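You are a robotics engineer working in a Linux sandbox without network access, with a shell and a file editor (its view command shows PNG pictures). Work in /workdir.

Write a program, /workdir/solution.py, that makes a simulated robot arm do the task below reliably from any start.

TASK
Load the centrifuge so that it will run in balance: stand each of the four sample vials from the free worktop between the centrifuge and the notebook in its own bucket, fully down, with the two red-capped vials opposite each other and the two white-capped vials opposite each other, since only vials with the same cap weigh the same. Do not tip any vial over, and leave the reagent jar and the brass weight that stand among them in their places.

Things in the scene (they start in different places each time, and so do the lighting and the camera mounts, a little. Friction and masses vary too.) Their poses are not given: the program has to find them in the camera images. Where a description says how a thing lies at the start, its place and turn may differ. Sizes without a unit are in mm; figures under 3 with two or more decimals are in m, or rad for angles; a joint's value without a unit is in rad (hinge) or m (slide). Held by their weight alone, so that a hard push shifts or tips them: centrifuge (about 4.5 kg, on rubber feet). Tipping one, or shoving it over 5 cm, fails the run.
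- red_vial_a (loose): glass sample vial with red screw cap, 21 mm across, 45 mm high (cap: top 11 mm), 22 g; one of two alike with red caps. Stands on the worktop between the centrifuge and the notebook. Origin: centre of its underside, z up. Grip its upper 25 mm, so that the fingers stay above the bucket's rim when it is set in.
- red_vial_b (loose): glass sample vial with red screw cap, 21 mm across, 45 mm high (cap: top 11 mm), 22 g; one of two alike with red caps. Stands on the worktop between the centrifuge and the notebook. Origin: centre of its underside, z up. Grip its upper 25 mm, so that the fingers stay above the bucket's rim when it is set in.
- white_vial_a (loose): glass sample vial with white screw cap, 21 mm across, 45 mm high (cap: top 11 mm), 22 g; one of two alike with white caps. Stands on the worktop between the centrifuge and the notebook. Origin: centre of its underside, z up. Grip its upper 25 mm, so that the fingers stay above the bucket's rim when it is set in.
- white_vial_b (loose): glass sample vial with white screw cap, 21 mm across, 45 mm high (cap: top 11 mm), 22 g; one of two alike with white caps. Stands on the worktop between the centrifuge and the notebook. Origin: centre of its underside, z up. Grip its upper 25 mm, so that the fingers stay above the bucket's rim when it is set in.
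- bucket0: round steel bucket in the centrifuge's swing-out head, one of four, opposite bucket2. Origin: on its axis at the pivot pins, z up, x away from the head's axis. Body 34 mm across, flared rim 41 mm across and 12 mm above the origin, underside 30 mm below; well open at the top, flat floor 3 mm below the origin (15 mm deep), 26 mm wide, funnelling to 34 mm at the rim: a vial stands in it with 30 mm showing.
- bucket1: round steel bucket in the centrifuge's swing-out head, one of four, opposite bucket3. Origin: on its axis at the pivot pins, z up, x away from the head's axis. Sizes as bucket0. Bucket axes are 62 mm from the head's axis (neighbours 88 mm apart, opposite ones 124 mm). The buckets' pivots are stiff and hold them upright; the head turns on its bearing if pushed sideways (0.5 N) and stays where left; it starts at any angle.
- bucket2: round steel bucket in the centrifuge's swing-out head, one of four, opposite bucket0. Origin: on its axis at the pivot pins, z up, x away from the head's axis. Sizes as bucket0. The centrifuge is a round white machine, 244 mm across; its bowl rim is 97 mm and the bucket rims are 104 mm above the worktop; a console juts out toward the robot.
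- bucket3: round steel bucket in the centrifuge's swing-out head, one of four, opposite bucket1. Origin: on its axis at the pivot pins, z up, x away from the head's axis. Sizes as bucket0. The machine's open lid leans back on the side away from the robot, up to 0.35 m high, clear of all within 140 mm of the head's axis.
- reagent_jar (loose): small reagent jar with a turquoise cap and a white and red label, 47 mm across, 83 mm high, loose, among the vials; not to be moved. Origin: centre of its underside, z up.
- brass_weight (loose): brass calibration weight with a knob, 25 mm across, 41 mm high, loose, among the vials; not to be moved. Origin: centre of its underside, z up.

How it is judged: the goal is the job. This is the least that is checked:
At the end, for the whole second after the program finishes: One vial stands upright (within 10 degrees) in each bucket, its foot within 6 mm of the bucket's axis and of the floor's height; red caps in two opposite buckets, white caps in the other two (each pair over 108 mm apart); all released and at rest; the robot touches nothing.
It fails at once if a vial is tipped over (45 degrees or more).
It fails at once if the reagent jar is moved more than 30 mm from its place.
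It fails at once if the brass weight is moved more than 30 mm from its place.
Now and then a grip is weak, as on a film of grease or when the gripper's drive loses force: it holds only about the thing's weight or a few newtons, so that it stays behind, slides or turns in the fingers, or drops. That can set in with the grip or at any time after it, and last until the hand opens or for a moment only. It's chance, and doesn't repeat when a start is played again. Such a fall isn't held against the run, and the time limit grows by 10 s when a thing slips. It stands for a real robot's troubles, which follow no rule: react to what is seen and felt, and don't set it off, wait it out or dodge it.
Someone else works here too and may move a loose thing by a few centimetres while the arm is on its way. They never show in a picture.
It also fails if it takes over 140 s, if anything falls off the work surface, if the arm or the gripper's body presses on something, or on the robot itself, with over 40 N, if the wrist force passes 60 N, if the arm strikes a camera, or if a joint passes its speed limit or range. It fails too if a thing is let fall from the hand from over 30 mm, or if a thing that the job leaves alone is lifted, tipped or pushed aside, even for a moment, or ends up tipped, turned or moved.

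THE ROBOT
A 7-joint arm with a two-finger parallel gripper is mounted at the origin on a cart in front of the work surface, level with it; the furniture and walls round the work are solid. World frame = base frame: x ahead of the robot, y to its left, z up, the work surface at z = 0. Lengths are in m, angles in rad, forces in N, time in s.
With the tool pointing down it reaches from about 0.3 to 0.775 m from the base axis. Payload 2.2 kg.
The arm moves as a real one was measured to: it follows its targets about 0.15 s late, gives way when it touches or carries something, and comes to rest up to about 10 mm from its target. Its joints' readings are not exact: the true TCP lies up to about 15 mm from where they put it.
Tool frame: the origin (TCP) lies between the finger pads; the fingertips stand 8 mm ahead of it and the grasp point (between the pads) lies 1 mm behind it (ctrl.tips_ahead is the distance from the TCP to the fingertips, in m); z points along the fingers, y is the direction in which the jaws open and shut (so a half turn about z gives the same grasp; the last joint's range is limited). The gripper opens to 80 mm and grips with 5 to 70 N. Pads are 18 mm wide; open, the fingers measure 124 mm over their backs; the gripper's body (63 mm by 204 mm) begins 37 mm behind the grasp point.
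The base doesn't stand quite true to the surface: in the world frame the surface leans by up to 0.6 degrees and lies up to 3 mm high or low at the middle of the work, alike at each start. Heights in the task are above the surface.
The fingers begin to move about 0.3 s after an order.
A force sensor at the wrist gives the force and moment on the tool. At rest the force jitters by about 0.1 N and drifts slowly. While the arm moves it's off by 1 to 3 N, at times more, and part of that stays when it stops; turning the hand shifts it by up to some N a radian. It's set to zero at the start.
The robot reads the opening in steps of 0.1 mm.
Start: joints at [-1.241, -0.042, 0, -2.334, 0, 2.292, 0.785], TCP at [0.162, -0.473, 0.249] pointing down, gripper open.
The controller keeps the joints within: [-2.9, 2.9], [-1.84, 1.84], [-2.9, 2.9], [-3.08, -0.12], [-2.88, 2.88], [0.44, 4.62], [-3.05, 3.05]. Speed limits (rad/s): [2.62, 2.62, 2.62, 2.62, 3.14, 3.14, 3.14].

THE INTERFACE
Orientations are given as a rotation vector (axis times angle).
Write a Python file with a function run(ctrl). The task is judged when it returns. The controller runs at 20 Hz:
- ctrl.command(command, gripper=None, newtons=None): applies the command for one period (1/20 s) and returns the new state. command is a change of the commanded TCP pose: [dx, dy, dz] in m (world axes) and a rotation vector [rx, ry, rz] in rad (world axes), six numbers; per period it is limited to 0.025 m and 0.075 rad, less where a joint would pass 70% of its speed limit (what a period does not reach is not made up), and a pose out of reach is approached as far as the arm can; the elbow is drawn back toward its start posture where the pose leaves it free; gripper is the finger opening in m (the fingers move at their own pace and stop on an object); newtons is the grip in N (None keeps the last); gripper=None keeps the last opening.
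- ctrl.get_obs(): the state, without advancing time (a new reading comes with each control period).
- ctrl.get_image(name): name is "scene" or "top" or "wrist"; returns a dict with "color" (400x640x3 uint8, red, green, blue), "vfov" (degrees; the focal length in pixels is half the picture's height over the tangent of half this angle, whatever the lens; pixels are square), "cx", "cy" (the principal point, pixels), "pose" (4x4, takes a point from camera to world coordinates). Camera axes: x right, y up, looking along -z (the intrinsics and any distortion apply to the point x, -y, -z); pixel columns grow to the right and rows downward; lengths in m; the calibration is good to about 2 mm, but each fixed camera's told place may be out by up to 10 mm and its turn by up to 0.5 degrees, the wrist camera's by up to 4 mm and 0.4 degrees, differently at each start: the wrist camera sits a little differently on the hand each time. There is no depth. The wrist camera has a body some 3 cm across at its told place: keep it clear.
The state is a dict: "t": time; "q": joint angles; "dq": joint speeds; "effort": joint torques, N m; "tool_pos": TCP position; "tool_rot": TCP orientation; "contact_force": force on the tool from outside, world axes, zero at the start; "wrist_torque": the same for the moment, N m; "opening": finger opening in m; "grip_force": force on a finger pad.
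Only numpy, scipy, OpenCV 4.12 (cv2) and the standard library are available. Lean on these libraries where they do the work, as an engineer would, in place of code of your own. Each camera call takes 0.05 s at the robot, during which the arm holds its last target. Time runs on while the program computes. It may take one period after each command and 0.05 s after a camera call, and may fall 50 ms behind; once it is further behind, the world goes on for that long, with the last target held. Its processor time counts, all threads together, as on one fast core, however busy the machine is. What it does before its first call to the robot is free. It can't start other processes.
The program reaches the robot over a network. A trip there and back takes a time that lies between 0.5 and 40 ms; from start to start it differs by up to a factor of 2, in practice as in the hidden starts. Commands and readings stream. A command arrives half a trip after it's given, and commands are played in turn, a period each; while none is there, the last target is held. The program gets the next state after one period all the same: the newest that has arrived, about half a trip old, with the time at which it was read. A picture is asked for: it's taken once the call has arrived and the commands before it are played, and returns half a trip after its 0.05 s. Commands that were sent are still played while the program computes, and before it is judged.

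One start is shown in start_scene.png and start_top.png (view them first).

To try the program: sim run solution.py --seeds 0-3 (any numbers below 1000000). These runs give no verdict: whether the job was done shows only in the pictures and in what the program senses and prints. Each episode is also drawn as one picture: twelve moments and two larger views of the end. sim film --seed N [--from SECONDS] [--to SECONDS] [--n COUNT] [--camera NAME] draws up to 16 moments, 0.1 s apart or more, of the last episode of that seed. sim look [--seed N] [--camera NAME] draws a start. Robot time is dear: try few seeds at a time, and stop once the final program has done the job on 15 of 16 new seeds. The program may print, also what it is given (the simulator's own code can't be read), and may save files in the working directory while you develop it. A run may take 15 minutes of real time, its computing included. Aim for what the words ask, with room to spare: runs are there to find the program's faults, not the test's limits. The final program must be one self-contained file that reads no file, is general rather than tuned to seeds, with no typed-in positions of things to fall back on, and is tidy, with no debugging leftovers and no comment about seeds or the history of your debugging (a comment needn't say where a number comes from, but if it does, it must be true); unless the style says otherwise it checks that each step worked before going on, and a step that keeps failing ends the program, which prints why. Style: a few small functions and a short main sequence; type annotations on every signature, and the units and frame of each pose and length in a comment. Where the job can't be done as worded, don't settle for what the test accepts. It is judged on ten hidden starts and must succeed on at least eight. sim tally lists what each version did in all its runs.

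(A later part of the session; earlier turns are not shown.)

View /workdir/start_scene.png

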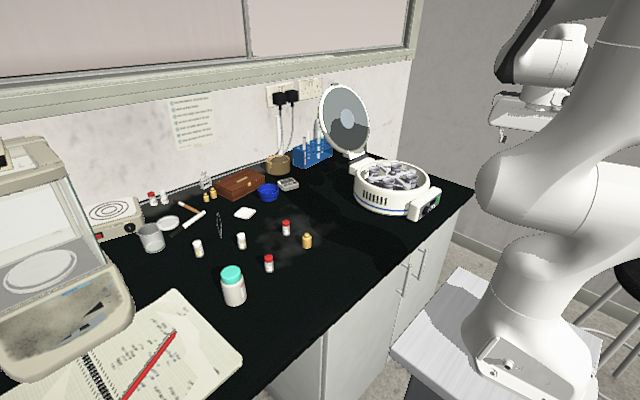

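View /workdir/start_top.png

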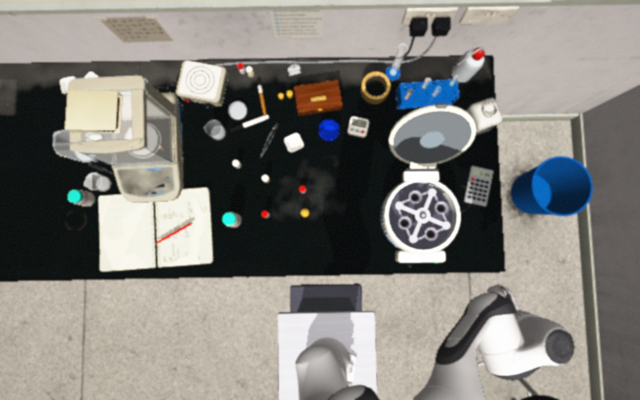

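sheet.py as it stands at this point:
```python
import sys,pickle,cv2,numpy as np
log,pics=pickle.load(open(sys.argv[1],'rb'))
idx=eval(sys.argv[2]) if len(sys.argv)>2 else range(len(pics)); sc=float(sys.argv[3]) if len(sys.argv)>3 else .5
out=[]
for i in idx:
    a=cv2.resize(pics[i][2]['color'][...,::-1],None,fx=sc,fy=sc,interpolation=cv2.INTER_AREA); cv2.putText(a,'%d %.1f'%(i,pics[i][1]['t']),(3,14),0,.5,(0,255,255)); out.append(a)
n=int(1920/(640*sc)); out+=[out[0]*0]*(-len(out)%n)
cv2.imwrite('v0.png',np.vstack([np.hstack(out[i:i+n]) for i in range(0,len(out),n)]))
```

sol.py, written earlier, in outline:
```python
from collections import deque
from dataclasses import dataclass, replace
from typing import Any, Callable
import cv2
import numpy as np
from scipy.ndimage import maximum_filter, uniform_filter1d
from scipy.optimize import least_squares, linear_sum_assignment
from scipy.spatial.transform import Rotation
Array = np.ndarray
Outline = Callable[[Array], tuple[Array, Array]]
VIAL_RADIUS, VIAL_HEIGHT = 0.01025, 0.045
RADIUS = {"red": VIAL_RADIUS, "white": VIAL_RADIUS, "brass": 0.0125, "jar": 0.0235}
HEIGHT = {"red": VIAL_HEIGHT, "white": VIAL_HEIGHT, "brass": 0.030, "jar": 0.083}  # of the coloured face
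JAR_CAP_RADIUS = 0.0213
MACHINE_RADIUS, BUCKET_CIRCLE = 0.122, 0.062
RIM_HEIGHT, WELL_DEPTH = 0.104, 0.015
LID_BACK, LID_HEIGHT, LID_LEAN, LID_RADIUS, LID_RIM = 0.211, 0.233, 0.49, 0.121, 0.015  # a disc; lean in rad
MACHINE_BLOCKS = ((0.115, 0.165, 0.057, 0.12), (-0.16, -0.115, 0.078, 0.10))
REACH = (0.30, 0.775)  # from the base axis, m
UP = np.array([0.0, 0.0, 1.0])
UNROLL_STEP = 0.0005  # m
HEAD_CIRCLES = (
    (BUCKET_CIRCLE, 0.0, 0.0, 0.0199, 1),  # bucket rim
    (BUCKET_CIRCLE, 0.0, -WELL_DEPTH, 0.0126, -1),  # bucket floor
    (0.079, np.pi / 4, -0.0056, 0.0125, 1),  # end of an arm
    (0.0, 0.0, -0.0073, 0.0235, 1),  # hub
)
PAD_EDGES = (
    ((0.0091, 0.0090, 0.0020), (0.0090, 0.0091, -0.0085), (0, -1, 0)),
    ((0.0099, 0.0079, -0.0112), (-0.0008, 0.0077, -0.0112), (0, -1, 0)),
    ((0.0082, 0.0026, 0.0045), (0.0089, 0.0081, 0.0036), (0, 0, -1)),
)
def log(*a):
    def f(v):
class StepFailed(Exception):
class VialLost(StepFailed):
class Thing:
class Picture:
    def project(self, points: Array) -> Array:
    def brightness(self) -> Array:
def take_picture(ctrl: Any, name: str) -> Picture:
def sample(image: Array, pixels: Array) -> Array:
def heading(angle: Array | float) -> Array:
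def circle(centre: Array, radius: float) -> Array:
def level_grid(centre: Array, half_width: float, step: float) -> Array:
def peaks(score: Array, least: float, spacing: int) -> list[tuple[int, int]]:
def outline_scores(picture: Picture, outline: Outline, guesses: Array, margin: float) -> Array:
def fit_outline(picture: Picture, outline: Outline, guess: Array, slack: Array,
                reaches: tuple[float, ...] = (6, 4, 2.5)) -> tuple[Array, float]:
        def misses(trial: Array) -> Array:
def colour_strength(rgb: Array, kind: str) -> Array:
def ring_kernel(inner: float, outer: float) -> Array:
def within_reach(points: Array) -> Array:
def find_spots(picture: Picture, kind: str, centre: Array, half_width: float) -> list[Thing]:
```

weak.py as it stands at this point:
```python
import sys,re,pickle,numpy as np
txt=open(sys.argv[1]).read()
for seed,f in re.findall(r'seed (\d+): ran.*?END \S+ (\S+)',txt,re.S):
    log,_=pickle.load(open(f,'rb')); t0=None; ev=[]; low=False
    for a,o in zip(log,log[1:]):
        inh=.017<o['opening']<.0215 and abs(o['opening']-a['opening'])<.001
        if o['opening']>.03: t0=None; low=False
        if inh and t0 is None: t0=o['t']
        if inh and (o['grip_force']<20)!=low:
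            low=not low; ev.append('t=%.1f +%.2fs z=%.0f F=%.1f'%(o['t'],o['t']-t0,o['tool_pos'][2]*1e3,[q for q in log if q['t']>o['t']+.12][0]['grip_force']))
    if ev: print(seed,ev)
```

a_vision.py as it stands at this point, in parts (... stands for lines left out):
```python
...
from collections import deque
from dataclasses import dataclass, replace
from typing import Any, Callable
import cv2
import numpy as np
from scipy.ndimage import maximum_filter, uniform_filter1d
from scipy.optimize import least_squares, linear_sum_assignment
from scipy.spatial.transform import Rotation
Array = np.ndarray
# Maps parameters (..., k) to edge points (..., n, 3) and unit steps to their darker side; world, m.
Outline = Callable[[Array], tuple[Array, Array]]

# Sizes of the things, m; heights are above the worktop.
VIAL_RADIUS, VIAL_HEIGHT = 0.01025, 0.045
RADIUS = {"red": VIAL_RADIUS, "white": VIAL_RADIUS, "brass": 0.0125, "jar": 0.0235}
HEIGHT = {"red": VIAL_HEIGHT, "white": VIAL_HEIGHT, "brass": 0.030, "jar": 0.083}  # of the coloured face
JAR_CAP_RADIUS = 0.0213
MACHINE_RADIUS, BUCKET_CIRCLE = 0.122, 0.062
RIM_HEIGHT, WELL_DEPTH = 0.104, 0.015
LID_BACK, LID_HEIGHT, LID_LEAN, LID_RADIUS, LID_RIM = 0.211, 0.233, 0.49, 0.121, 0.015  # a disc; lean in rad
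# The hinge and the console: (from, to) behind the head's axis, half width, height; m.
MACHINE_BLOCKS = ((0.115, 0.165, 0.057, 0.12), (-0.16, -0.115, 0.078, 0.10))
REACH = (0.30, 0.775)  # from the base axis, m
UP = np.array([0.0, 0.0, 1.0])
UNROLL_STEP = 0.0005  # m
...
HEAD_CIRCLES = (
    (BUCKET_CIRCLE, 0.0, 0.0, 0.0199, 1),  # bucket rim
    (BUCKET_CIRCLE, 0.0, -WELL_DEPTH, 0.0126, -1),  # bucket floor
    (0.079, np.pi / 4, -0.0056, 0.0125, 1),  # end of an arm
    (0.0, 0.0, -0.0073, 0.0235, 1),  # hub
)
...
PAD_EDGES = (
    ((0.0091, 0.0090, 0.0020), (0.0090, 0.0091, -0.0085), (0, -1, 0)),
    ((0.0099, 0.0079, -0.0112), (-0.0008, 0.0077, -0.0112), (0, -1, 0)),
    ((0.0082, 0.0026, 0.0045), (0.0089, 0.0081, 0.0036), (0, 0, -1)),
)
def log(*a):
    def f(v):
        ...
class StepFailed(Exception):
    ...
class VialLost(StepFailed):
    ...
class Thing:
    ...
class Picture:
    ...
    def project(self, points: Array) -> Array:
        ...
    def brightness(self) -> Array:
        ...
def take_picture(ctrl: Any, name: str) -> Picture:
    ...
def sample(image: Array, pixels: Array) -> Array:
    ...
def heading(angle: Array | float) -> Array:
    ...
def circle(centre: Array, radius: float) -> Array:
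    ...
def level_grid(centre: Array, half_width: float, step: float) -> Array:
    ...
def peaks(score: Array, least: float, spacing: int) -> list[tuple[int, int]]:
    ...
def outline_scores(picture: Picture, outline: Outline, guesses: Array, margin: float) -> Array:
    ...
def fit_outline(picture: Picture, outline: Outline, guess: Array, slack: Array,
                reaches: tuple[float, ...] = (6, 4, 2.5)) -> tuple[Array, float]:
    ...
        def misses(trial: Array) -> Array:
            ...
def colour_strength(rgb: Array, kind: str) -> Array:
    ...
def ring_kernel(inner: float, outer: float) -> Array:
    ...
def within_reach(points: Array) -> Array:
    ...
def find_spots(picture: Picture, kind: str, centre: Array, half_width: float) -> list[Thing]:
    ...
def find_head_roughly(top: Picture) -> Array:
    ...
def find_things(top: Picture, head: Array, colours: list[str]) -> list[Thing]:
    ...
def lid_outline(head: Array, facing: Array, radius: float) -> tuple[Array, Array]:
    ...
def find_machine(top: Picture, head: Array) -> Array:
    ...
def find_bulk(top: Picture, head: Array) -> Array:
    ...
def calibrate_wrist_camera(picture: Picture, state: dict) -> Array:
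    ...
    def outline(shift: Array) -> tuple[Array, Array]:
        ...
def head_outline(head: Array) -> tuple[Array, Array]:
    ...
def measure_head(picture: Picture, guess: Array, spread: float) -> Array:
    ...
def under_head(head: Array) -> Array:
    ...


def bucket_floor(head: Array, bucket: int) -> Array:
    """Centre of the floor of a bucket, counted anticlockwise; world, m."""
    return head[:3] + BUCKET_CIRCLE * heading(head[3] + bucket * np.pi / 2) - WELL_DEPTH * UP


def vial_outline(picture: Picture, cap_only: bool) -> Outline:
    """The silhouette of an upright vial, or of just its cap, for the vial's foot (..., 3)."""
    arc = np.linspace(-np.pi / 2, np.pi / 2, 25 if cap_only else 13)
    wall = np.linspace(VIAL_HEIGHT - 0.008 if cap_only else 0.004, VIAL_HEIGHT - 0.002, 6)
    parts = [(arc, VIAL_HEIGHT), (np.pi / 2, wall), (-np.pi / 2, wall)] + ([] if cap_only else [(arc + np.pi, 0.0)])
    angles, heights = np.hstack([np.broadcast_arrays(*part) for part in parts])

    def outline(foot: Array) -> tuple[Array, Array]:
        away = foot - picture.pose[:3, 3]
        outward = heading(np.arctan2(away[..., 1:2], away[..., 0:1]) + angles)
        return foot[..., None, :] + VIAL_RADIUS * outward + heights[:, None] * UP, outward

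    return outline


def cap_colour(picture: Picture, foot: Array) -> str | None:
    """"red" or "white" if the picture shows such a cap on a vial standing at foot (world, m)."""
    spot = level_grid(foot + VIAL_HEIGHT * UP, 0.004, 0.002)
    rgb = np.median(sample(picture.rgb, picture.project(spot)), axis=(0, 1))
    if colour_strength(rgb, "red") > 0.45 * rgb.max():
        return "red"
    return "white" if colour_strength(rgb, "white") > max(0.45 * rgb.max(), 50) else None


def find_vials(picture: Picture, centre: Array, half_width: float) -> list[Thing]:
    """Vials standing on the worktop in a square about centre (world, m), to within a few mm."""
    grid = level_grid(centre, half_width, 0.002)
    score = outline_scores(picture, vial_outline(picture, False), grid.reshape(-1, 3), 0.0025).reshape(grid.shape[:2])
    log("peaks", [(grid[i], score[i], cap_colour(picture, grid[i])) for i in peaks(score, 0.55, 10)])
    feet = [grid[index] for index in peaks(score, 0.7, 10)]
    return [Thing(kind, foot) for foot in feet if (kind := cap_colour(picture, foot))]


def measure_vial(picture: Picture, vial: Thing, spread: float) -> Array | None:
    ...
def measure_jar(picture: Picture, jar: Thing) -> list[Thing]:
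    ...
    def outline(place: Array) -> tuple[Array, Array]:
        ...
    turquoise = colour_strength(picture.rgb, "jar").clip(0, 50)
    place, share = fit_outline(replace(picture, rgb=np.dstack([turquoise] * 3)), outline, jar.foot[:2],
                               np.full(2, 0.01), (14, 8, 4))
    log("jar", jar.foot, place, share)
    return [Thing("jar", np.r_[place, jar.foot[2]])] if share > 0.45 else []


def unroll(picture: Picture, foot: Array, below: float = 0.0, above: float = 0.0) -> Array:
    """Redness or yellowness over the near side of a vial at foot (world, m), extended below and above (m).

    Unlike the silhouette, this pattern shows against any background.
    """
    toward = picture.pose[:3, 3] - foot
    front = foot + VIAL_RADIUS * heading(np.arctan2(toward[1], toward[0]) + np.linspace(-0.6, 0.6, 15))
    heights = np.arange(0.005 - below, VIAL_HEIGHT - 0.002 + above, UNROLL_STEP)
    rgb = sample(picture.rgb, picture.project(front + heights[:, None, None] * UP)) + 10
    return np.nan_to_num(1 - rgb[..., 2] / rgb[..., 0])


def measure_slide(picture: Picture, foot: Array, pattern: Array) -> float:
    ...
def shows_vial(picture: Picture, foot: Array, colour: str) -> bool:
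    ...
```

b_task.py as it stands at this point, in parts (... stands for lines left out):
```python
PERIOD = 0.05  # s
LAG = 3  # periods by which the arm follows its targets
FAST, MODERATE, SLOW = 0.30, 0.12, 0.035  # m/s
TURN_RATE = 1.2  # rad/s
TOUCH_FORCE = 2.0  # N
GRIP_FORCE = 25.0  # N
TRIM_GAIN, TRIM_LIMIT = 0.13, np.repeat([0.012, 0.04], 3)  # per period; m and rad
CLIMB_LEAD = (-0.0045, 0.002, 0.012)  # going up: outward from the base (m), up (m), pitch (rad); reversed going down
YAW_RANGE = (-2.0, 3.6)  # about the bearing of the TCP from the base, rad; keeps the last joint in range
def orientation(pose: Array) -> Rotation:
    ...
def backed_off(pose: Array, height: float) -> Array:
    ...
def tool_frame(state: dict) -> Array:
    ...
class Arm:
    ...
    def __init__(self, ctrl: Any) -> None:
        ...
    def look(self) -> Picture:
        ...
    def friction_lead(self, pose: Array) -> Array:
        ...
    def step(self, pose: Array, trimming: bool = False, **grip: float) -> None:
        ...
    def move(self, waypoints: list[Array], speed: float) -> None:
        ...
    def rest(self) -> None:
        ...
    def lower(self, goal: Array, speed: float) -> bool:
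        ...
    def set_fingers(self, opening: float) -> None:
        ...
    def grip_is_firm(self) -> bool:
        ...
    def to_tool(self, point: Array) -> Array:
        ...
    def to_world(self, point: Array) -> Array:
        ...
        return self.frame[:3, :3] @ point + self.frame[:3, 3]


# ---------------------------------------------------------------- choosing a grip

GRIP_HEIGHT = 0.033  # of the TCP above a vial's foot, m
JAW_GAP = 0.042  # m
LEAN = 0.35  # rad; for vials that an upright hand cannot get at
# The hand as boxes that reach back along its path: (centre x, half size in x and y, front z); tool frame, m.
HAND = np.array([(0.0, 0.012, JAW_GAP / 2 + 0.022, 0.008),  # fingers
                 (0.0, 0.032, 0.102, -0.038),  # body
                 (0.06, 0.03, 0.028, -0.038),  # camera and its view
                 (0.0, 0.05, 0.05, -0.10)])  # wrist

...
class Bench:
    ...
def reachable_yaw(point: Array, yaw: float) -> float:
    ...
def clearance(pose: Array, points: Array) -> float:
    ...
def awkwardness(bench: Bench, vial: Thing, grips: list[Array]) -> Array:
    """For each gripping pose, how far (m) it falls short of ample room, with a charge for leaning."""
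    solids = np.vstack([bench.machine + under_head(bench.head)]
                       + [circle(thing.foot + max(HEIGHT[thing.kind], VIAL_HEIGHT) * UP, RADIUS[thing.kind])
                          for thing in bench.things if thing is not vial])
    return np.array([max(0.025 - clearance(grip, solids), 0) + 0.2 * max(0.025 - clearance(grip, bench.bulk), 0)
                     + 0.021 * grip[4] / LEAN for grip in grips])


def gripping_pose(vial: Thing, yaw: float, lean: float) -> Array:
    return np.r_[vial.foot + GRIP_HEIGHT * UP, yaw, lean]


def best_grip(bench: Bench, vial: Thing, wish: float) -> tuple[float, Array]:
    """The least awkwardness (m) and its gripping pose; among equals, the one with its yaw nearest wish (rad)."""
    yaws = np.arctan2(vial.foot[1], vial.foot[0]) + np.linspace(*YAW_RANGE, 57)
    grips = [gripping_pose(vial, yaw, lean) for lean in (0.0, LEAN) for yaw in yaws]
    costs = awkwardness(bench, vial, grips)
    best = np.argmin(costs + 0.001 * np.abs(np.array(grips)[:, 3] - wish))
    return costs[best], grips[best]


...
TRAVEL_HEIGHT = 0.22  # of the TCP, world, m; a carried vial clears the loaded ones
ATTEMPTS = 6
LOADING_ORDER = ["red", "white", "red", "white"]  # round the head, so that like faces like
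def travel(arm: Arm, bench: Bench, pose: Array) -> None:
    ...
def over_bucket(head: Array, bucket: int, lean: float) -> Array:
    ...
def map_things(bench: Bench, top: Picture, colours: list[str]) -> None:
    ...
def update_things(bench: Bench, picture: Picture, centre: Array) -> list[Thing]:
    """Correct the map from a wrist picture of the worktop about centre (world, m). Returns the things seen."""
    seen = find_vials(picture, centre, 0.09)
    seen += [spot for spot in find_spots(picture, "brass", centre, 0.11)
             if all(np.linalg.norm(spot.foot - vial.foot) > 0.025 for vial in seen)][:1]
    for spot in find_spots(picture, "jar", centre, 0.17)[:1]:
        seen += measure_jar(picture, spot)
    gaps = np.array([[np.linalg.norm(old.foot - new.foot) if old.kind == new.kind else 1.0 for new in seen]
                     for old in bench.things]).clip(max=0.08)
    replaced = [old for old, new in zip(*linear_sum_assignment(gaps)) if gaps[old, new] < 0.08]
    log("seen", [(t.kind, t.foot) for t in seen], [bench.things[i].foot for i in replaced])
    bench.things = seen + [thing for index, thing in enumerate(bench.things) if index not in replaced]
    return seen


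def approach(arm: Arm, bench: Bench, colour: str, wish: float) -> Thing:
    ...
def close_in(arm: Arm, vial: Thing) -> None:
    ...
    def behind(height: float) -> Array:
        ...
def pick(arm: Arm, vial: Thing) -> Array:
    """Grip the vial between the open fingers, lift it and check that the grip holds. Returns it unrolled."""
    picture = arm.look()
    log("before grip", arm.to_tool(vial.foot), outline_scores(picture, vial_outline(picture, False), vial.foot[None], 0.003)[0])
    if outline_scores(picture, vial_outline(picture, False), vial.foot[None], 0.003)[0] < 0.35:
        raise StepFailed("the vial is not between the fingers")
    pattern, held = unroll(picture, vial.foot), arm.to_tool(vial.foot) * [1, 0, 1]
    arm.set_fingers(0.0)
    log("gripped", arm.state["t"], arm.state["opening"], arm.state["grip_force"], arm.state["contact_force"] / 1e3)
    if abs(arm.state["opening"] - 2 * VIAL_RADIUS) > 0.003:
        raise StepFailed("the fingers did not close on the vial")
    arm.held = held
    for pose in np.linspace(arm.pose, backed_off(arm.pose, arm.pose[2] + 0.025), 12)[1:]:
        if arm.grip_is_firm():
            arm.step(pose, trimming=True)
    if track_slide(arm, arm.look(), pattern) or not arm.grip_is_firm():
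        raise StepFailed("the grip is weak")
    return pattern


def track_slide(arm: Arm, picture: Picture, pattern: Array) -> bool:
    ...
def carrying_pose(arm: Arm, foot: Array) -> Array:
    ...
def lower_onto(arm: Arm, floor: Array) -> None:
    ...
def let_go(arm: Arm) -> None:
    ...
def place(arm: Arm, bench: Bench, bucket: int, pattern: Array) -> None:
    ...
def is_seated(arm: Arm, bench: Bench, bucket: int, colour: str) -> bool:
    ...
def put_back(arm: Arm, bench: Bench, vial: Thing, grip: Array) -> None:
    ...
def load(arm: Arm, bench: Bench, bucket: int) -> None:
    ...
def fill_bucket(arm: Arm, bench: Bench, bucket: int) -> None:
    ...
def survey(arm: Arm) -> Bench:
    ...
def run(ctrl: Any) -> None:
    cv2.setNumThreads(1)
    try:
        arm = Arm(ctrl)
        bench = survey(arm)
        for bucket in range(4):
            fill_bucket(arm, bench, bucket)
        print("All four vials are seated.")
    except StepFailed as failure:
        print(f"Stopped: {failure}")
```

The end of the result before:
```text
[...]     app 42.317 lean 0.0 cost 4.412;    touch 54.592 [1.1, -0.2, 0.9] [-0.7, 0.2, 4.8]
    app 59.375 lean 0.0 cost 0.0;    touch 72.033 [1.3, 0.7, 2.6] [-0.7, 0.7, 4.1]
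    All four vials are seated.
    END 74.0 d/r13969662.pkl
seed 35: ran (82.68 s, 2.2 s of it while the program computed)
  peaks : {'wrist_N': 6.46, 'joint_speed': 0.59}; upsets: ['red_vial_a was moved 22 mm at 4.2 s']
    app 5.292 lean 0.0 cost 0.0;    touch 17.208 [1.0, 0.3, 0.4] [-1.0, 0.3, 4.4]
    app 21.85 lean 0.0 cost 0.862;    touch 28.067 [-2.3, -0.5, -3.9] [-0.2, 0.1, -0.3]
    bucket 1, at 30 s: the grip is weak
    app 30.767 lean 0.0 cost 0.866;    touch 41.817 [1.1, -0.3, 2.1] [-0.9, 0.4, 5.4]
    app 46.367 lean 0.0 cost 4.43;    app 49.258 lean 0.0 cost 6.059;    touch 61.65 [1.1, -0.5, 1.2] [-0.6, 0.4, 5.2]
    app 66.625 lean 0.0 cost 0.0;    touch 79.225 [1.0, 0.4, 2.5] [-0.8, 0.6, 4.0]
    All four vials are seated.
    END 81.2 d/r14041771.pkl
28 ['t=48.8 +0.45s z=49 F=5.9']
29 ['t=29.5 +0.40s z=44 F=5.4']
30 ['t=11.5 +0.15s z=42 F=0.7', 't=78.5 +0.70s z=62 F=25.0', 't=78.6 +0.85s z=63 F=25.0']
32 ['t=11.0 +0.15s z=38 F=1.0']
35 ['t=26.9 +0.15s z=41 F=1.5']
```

```bash
cd /workdir; for s in 29 33; do awk "/^seed $s: ran/,/END/" o2.txt | grep -E "jar|approach|^    vial" | tail -8; done; cat > frc.py <<'E'
import sys,re,pickle,numpy as np
txt=open(sys.argv[1]).read()
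for seed,f in re.findall(r'seed (\d+): ran.*?END \S+ (\S+)',txt,re.S):
    log,_=pickle.load(open(f,'rb'))
    F=np.array([o['contact_force'] for o in log]);t=np.array([o['t'] for o in log]);P=np.array([o['tool_pos'] for o in log])
    from scipy.ndimage import median_filter
    D=np.linalg.norm(F-median_filter(F,(61,1)),axis=1); m=P[:,2]<.11
    i=np.argmax(D*m); print(seed,'max dev low',D[i].round(1),t[i].round(1),P[i].round(3))
E
python3 frc.py o2.txt; python3 sheet.py d/r14103768.pkl "[-9,-8,-7,-6,-5]" .75; mv v0.png v1.png;  python3 sheet.py d/r13970681.pkl "[-9,-8,-7,-6,-5]" .75; python3 -c "
import cv2,numpy as np; cv2.imwrite('v0.png',np.vstack([cv2.imread('v1.png'),cv2.imread('v0.png')]))"; sim film --seed 33 --from 60 --to 64.5 --n 9 --camera scene
```

View /workdir/v0.png

```text
    approach 61.042 [552.5, 161.0, 220.0, -1316.4, 0.0] [554.5, 161.0, 40.7, -1417.4, 0.0] 2.028 [3.5]
    vial [554.5, 161.0, 7.7] [551.9, 162.5, 7.2] 0.964 1.0
    vial [551.9, 162.5, 7.2] [551.3, 162.8, 7.5] 0.956 1.0
    jar [566.5, 247.0, 7.7] [568.1, 248.2] 0.5
    seen [['white', [620.5, 273.0, 7.7]], ['brass', [496.5, 157.0, 7.7]], ['jar', [568.1, 248.2, 7.7]]] [[478.5, 139.0, 7.7], [562.6, 242.6, 7.7], [606.5, 265.0, 7.7]]
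    approach 79.108 [606.5, 265.0, 220.0, 511.9, 0.0] [620.5, 273.0, 40.7, 514.5, 0.0] 23.841 [23.8]
    vial [620.5, 273.0, 7.7] [619.3, 275.0, 8.7] 0.938 1.0
    vial [619.3, 275.0, 8.7] [619.2, 275.7, 8.4] 0.854 1.0
    vial [451.5, 96.4, 7.0] [450.0, 97.5, 8.3] 0.96 1.0
    vial [450.0, 97.5, 8.3] [449.3, 99.1, 6.2] 0.966 1.0
    approach 42.017 [635.5, -35.6, 220.0, 744.1, 0.0] [637.5, -33.6, 40.0, 747.4, 0.0] 0.0 [0.0]
    vial [637.5, -33.6, 7.0] [639.2, -30.1, 10.7] 0.944 1.0
    vial [639.2, -30.1, 10.7] [638.6, -29.6, 8.9] 0.929 1.0
    approach 58.083 [395.5, 214.4, 220.0, 2296.7, 0.0] [399.5, 220.4, 40.0, 2004.1, 0.0] 32.449 [33.5]
    vial [399.5, 220.4, 7.0] [396.2, 224.6, 9.6] 0.949 1.0
    vial [396.2, 224.6, 9.6] [396.2, 224.7, 7.0] 0.909 1.0
28 max dev low 2.8 12.9 [0.608 0.157 0.082]
29 max dev low 3.5 12.8 [0.6   0.029 0.105]
30 max dev low 5.8 80.3 [0.575 0.23  0.044]
31 max dev low 2.7 29.9 [0.524 0.156 0.102]
32 max dev low 2.9 21.8 [0.431 0.21  0.099]
33 max dev low 2.8 48.3 [ 0.641 -0.03   0.076]
34 max dev low 2.9 48.7 [0.459 0.304 0.102]
35 max dev low 3.3 73.0 [0.643 0.204 0.107]
picture: /workdir/pics/part_1_33.png
```

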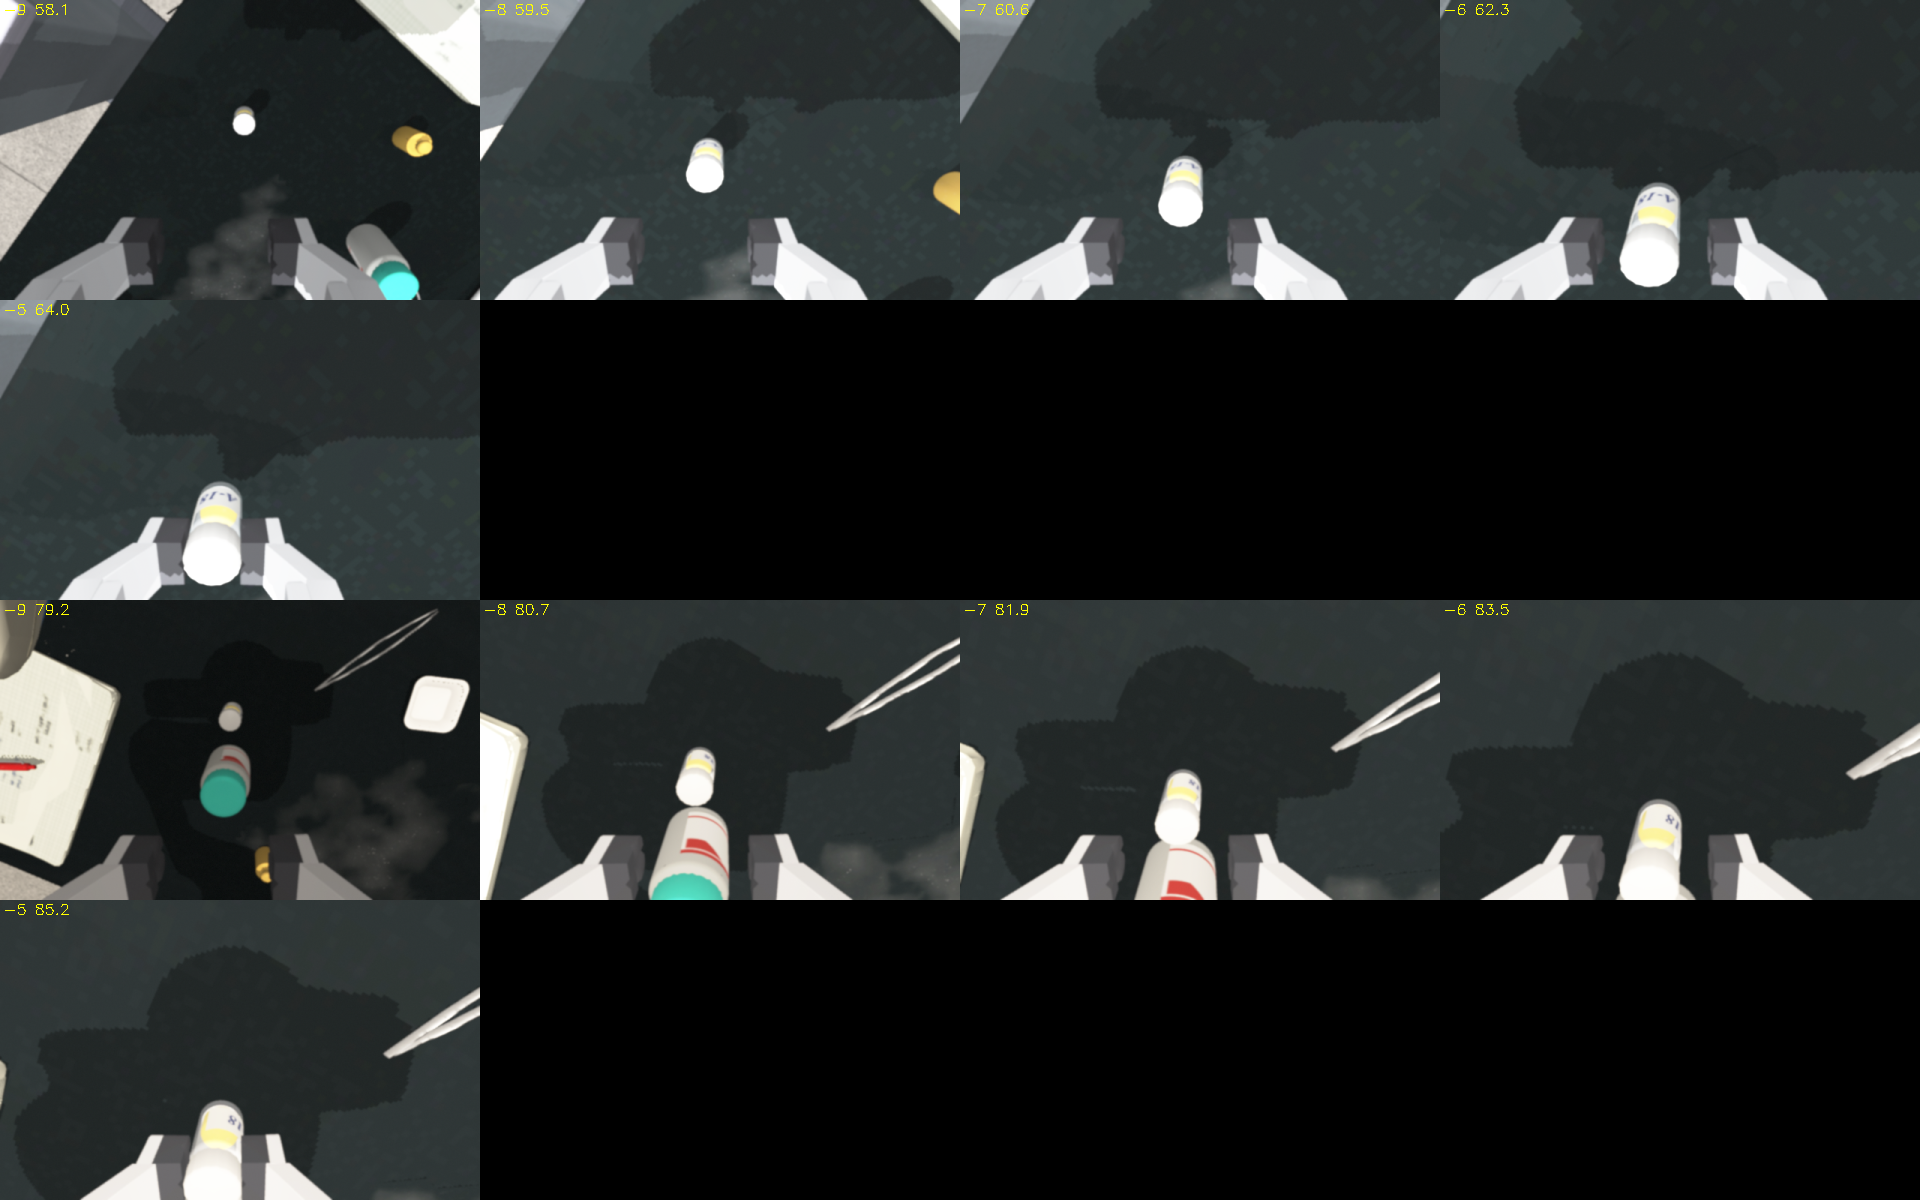

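```bash
cd /workdir; awk "/^seed 33: ran/,/END/" o2.txt | grep -E "seen|peaks \["; awk "/^seed 29: ran/,/END/" o2.txt | grep -E "seen|approach"; cat o1.txt o2.txt | grep -E "^    (head|vial|shows|slide|before|lid)" | awk '{k=$1; if(k=="shows")k=k $2; v=$NF; if(k=="vial"){w=$(NF-1); if(!("vs" in mn)||w<mn["vs"])mn["vs"]=w}; if(!(k in mn)||v<mn[k])mn[k]=v; if(v>mx[k])mx[k]=v} END{for(k in mn)print k,mn[k],mx[k]}'
```

```text
    peaks [[[449.5, 94.4, 7.0], 0.996, 'white'], [[539.5, 84.4, 7.0], 0.983, 'red']]
    seen [['white', [449.5, 94.4, 7.0]], ['red', [539.5, 84.4, 7.0]]] [[517.5, 80.4, 7.0], [445.5, 92.4, 7.0]]
    peaks [[[451.5, 96.4, 7.0], 0.999, 'white']]
    seen [['white', [451.5, 96.4, 7.0]], ['brass', [405.5, 204.4, 7.0]]] [[449.5, 94.4, 7.0]]
    peaks [[[637.5, -33.6, 7.0], 0.998, 'red']]
    seen [['red', [637.5, -33.6, 7.0]]] [[635.5, -35.6, 7.0]]
    peaks [[[399.5, 220.4, 7.0], 0.999, 'white']]
    seen [['white', [399.5, 220.4, 7.0]]] [[395.5, 214.4, 7.0]]
    seen [['red', [598.5, 27.0, 7.7]], ['brass', [478.5, 123.0, 7.7]]] [[588.5, 25.0, 7.7], [464.5, 137.0, 7.7]]
    approach 6.225 [588.5, 25.0, 220.0, -1957.5, 0.0] [598.5, 27.0, 40.7, -1954.9, 0.0] 0.0 [0.0]
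    seen [['white', [448.5, 225.0, 7.7]], ['brass', [476.5, 147.0, 7.7]], ['jar', [562.5, 248.6, 7.7]]] [[478.5, 123.0, 7.7], [436.5, 215.0, 7.7], [552.5, 239.0, 7.7]]
    approach 23.992 [436.5, 215.0, 220.0, -542.3, 0.0] [448.5, 225.0, 40.7, -535.0, 0.0] 1.013 [1.0]
    seen [['white', [449.4, 224.7, 6.5]], ['brass', [477.4, 146.7, 6.5]], ['jar', [562.5, 250.0, 6.5]]] [[447.4, 226.7, 6.5], [476.5, 147.0, 7.7], [562.5, 248.6, 7.7]]
    approach 35.133 [447.4, 226.7, 220.0, -631.0, 0.0] [449.4, 224.7, 39.5, -536.3, 0.0] 0.947 [4.1]
    seen [['red', [552.5, 161.0, 7.7]], ['brass', [474.5, 141.0, 7.7]]] [[477.4, 146.7, 6.5], [542.5, 155.0, 7.7]]
    approach 54.867 [542.5, 155.0, 220.0, 3878.3, 0.0] [552.5, 161.0, 40.7, -1316.4, 0.0] 0.0 [13.3]
    seen [['red', [554.5, 161.0, 7.7]], ['brass', [478.5, 139.0, 7.7]], ['jar', [562.6, 242.6, 7.7]]] [[552.5, 161.0, 7.7], [474.5, 141.0, 7.7], [562.5, 250.0, 6.5]]
    approach 61.042 [552.5, 161.0, 220.0, -1316.4, 0.0] [554.5, 161.0, 40.7, -1417.4, 0.0] 2.028 [3.5]
    seen [['white', [620.5, 273.0, 7.7]], ['brass', [496.5, 157.0, 7.7]], ['jar', [568.1, 248.2, 7.7]]] [[478.5, 139.0, 7.7], [562.6, 242.6, 7.7], [606.5, 265.0, 7.7]]
    approach 79.108 [606.5, 265.0, 220.0, 511.9, 0.0] [620.5, 273.0, 40.7, 514.5, 0.0] 23.841 [23.8]
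before 0.716 0.998
lid 0.707 0.898
showswhite 0.033 0.476
showsred 0.653 0.793
vial 0.054 1.0
head 0.537 0.821
slide 0.657 0.999
vs 0.312
```

```bash
cd /workdir; python3 - <<'E'
s=open('a_vision.py').read()
a=s.index('def vial_outline'); b=s.index('def unroll')
s=s[:a]+'''def cylinder_outline(picture: Picture, radius: float, low: float, high: float, closed: bool = True) -> Outline:
    """The silhouette of an upright cylinder from low to high (m) above a foot (..., 3); closed adds its lower arc."""
    arc = np.linspace(-np.pi / 2, np.pi / 2, 13 if closed else 25)
    wall = np.linspace(low, high, 8)[1:-1]
    parts = [(arc, high), (np.pi / 2, wall), (-np.pi / 2, wall)] + [(arc + np.pi, low)] * closed
    angles, heights = np.hstack([np.broadcast_arrays(*part) for part in parts])

    def outline(foot: Array) -> tuple[Array, Array]:
        away = foot - picture.pose[:3, 3]
        outward = heading(np.arctan2(away[..., 1:2], away[..., 0:1]) + angles)
        return foot[..., None, :] + radius * outward + heights[:, None] * UP, outward

    return outline


def vial_scores(picture: Picture, feet: Array, margin: float) -> Array:
    """The outline_scores of a vial standing at each of feet (m, 3; world, m)."""
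    return outline_scores(picture, cylinder_outline(picture, VIAL_RADIUS, 0.0, VIAL_HEIGHT), feet, margin)


def identify(picture: Picture, foot: Array) -> str | None:
    """The kind of vial-sized thing at foot (world, m), by its colour; the weight is lower than a cap."""
    for kind, share in (("red", 0.45), ("white", 0.45), ("brass", 0.3)):
        patch = level_grid(foot + HEIGHT[kind] * UP, 0.004, 0.002)
        rgb = np.median(sample(picture.rgb, picture.project(patch)), axis=(0, 1))
        if colour_strength(rgb, kind) > max(share * rgb.max(), 50 if kind == "white" else 20):
            return kind
    return None


def find_small_things(picture: Picture, centre: Array) -> list[Thing]:
    """Vials and the weight standing on the worktop within 9 cm of centre (world, m), to a few mm."""
    grid = level_grid(centre, 0.09, 0.002)
    score = vial_scores(picture, grid.reshape(-1, 3), 0.0025).reshape(grid.shape[:2])
    feet = [grid[index] for index in peaks(score, 0.75, 10)]
    log("peaks", [(grid[i], score[i], identify(picture, grid[i])) for i in peaks(score, 0.6, 10)])
    return [Thing(kind, foot) for foot in feet if (kind := identify(picture, foot))]


def find_jar(picture: Picture, centre: Array) -> list[Thing]:
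    """The jar, if it stands near centre (world, m) and the fingers leave enough of its cap in view."""
    turquoise = replace(picture, rgb=np.dstack([colour_strength(picture.rgb, "jar").clip(0, 50)] * 3))
    cap = cylinder_outline(picture, JAR_CAP_RADIUS, HEIGHT["jar"] - JAR_CAP_HEIGHT, HEIGHT["jar"])
    for spot in find_spots(picture, "jar", centre, 0.17)[:1]:
        place, share = fit_outline(turquoise, lambda place: cap(np.r_[place, centre[2]]), spot.foot[:2],
                                   np.full(2, 0.01), (14, 8, 5))
        log("jar", spot.foot, place, share)
        if share > 0.6:
            return [Thing("jar", np.r_[place, centre[2]])]
    return []


def measure_vial(picture: Picture, vial: Thing, spread: float) -> Array | None:
    """The foot (world, m) of a vial within spread (m) of its place on the map; None if its cap is indistinct."""
    guesses = np.vstack([level_grid(vial.foot + lift * UP, spread, 0.001).reshape(-1, 3)
                         for lift in np.linspace(-spread, spread, 7)])
    scores = vial_scores(picture, guesses, 0.0008)
    if scores.max() < 0.4:
        raise StepFailed("the vial is not where it should be")
    if vial.kind == "red":
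        picture = replace(picture, rgb=picture.rgb - picture.rgb[..., 1:2])  # keeps the red, drops the greys
    cap = cylinder_outline(picture, VIAL_RADIUS, VIAL_HEIGHT - 0.009, VIAL_HEIGHT, closed=False)
    foot, share = fit_outline(picture, cap, guesses[scores.argmax()], np.full(3, spread), (4, 2.5))
    log("vial", vial.foot, foot, scores.max(), share)
    return foot if share > 0.7 else None


'''+s[b:]
s=s.replace("cap_colour(","identify(").replace("JAR_CAP_RADIUS = 0.0213","JAR_CAP_RADIUS, JAR_CAP_HEIGHT = 0.0213, 0.012")
open('a_vision.py','w').write(s)
s=open('b_task.py').read()
a=s.index("    seen = find_vials("); b=s.index("    gaps = np.array([[np")
s=s[:a]+"    seen = find_small_things(picture, centre) + find_jar(picture, centre)\n"+s[b:]
s=s.replace("outline_scores(picture, vial_outline(picture, False), vial.foot[None], 0.003)","vial_scores(picture, vial.foot[None], 0.003)")
s=s.replace("LEAN = 0.35  # rad; for vials that an upright hand cannot get at","LEANS = (0.0, 0.18, 0.35)  # rad; the hand leans only where upright it would be short of room\nAMPLE_ROOM = 0.025  # m")
s=s.replace("for lean in (0.0, LEAN)","for lean in LEANS")
a=s.index("    return np.array([max(0.025"); b=s.index("def gripping_pose")
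s=s[:a]+'''    short = (AMPLE_ROOM - np.array([[clearance(grip, solids), clearance(grip, bench.bulk)] for grip in grips])).clip(0)
    return short[:, 0] ** 2 / AMPLE_ROOM + 0.2 * short[:, 1] + 0.06 * np.array(grips)[:, 4]


'''+s[b:]
s=s.replace('''            fill_bucket(arm, bench, bucket)
''','''            fill_bucket(arm, bench, bucket)
        arm.move([backed_off(arm.pose, TRAVEL_HEIGHT)], MODERATE)
''')
open('b_task.py','w').write(s)
E
cat a_vision.py b_task.py > sol.py
cat > t11.py <<'E'
from sol import *
import sol,lib,pickle,glob,re
def P(im): return Picture(im['color'].astype('f4'),lib.K(im)[0],np.array([im['cx'],im['cy']]),im['pose'])
cv2.setNumThreads(1); lg=sol.log; J=[];PK=[];G=[]
tops=[d['top'] for o,d in lib.snaps()]
for f in re.findall(r'END \S+ (\S+)',open('o1.txt').read()+open('o2.txt').read()):
    log_,pics=pickle.load(open(f,'rb')); tops.append(pics[1][2])
    c=calibrate_wrist_camera(P(pics[0][2]),pics[0][1])
    for n,o,im in pics[3:]:
        if n=='wrist' and o['tool_pos'][2]>.2 and o['opening']>.04 and o['tool_pos'][1]>-.06:
            p=P(im);q=p.pose.copy();q[:3,3]+=q[:3,:3]@c;p=replace(p,pose=q); cen=np.r_[o['tool_pos'][:2],.007]
            sol.log=lambda *a:PK.extend((k,round(float(s),2)) for _,s,k in a[1]); find_small_things(p,cen)
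            sol.log=lambda *a:J.append((round(np.linalg.norm(a[2]-cen[:2])*1e3),round(a[3],2))); r=find_jar(p,cen)
            if r and J[-1][0]<100:
                t=replace(p,rgb=np.dstack([colour_strength(p.rgb,"jar").clip(0,50)]*3))
                x,sh=fit_outline(t,lambda v:cylinder_outline(p,v[2],.083-v[3],.083)(np.r_[v[:2],.007]),np.r_[r[0].foot[:2],.0213,.012],np.full(4,.01));G.append(np.r_[x[2:]*1e3,sh])
print(sorted(J));print(np.median(G,0),np.std(G,0))
for k in ('red','white','brass',None): print(k,sorted(s for q,s in PK if q==k))
pk=sol.peaks;S={}
for im in tops:
    top=P(im);h=find_head_roughly(top)
    for kind,n in (('red',2),('white',2),('jar',1),('brass',1)):
        sc=[]
        def peaks2(score,l,sp):
            r=pk(score,l,sp);sc.extend(score[i] for i in r);return r
        sol.peaks=peaks2
        sp=find_spots(top,kind,np.array([np.mean(REACH),h[1]+.4,0]),.35)
        v=[s for s,t in zip(sc,sp) if np.linalg.norm(t.foot[:2]-h[:2])>.132]+[0,0,0]
        S.setdefault(kind,[]).append((v[n-1],v[n]))
for k,v in S.items(): v=np.array(v);print(k,'weakest true',np.sort(v[:,0])[:4].round(),'strongest false',np.sort(v[:,1])[-4:].round())
E
python3 t11.py
```

```text
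[(42, 0.55), (59, 0.87), (61, 0.84), (62, 0.55), (62, 0.76), (63, 0.95), (64, 0.82), (74, 0.68), (74, 0.89), (77, 0.74), (78, 0.84), (79, 0.95), (83, 0.84), (84, 0.66), (84, 0.84), (92, 0.42), (97, 0.66), (97, 0.74), (103, 0.66), (103, 0.74), (106, 0.53), (107, 0.5), (108, 0.47), (108, 0.58), (117, 0.37), (119, 0.47), (120, 0.71), (121, 0.32), (124, 0.67), (127, 0.55), (129, 0.34), (129, 0.47), (132, 0.56), (133, 0.26), (135, 0.83), (135, 0.83), (140, 0.28), (143, 0.5), (148, 0.16), (154, 0.47), (169, 1.0), (173, 0.06), (185, 0.45)]
[20.66052873 14.21173008  0.94736842] [0.17312345 1.14280516 0.07410074]
red [0.98, 0.98, 0.98, 0.99, 0.99, 0.99, 0.99, 1.0, 1.0, 1.0, 1.0, 1.0, 1.0, 1.0, 1.0, 1.0, 1.0, 1.0, 1.0, 1.0, 1.0, 1.0, 1.0, 1.0, 1.0, 1.0, 1.0, 1.0, 1.0, 1.0, 1.0, 1.0, 1.0, 1.0, 1.0, 1.0, 1.0, 1.0, 1.0, 1.0, 1.0]
white [0.66, 0.72, 0.74, 0.76, 0.92, 0.93, 0.94, 0.98, 0.99, 0.99, 1.0, 1.0, 1.0, 1.0, 1.0, 1.0, 1.0, 1.0, 1.0, 1.0, 1.0, 1.0, 1.0, 1.0, 1.0, 1.0, 1.0, 1.0, 1.0, 1.0, 1.0, 1.0, 1.0, 1.0, 1.0, 1.0, 1.0, 1.0, 1.0, 1.0, 1.0, 1.0, 1.0, 1.0, 1.0, 1.0, 1.0, 1.0, 1.0]
brass [0.74, 0.84, 0.84, 0.88, 0.95, 0.97, 0.97, 0.97, 0.97, 0.98, 0.98, 0.99, 0.99, 0.99, 0.99, 0.99]
None []
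red weakest true [180. 181. 183. 184.] strongest false [70. 76. 89. 98.]
white weakest true [131. 139. 143. 144.] strongest false [ 75.  84. 101. 125.]
jar weakest true [160. 163. 164. 166.] strongest false [0. 0. 0. 0.]
brass weakest true [111. 112. 114. 115.] strongest false [0. 0. 0. 0.]
```

```bash
cd /workdir; sed -i 's/JAR_CAP_HEIGHT = 0.0213, 0.012/JAR_CAP_HEIGHT = 0.0207, 0.014/; s/peaks(score, 0.75, 10)/peaks(score, 0.8, 10)/' a_vision.py; cat a_vision.py b_task.py > sol.py
cat > t12.py <<'E'
from sol import *
import sol,lib,pickle,glob,re
def P(im): return Picture(im['color'].astype('f4'),lib.K(im)[0],np.array([im['cx'],im['cy']]),im['pose'])
tops=[d['top'] for o,d in lib.snaps()]+[pickle.load(open(f,'rb'))[1][1][2] for f in re.findall(r'END \S+ (\S+)',open('o1.txt').read()+open('o2.txt').read())]
pk=sol.peaks;out=[]
for k,im in enumerate(tops):
    top=P(im);h=find_head_roughly(top);sc=[]
    def peaks2(score,l,sp):
        r=pk(score,l,sp);sc.extend(score[i] for i in r);return r
    sol.peaks=peaks2
    sp=find_spots(top,'white',np.array([np.mean(REACH),h[1]+.4,0]),.35)
    v=[(s,t) for s,t in zip(sc,sp) if np.linalg.norm(t.foot[:2]-h[:2])>.132]
    if len(v)>2 and v[2][0]>55:
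        print(k,[(round(s),t.foot[:2].round(2).tolist()) for s,t in v]); u=top.project(v[2][1].foot+.045*UP).round().astype(int)
        out.append(cv2.resize(im['color'][u[1]-30:u[1]+31,u[0]-30:u[0]+31,::-1],None,fx=4,fy=4))
cv2.imwrite('v0.png',np.hstack(out[:8]))
E
python3 t12.py
```

View /workdir/v0.png

```text
3 [(202, [0.47, 0.2]), (199, [0.52, 0.2]), (101, [0.69, -0.18]), (55, [0.6, 0.26]), (38, [0.75, -0.1]), (27, [0.59, 0.18])]
18 [(196, [0.39, 0.29]), (169, [0.62, 0.02]), (59, [0.62, 0.31])]
20 [(171, [0.61, 0.19]), (149, [0.51, 0.08]), (84, [0.54, 0.12]), (44, [0.46, 0.21])]
22 [(183, [0.61, 0.08]), (144, [0.49, 0.08]), (125, [0.71, -0.17]), (103, [0.44, -0.17])]
23 [(188, [0.49, 0.2]), (186, [0.35, 0.29]), (56, [0.57, 0.27])]
26 [(193, [0.39, 0.18]), (146, [0.49, 0.1]), (75, [0.36, -0.16]), (36, [0.61, 0.18]), (28, [0.56, 0.28])]
30 [(176, [0.56, 0.22]), (159, [0.6, 0.04]), (60, [0.63, -0.22]), (53, [0.64, 0.26]), (41, [0.35, -0.22]), (26, [0.56, 0.27])]
34 [(180, [0.6, 0.19]), (169, [0.57, 0.29]), (63, [0.63, -0.17]), (59, [0.37, -0.17])]
```

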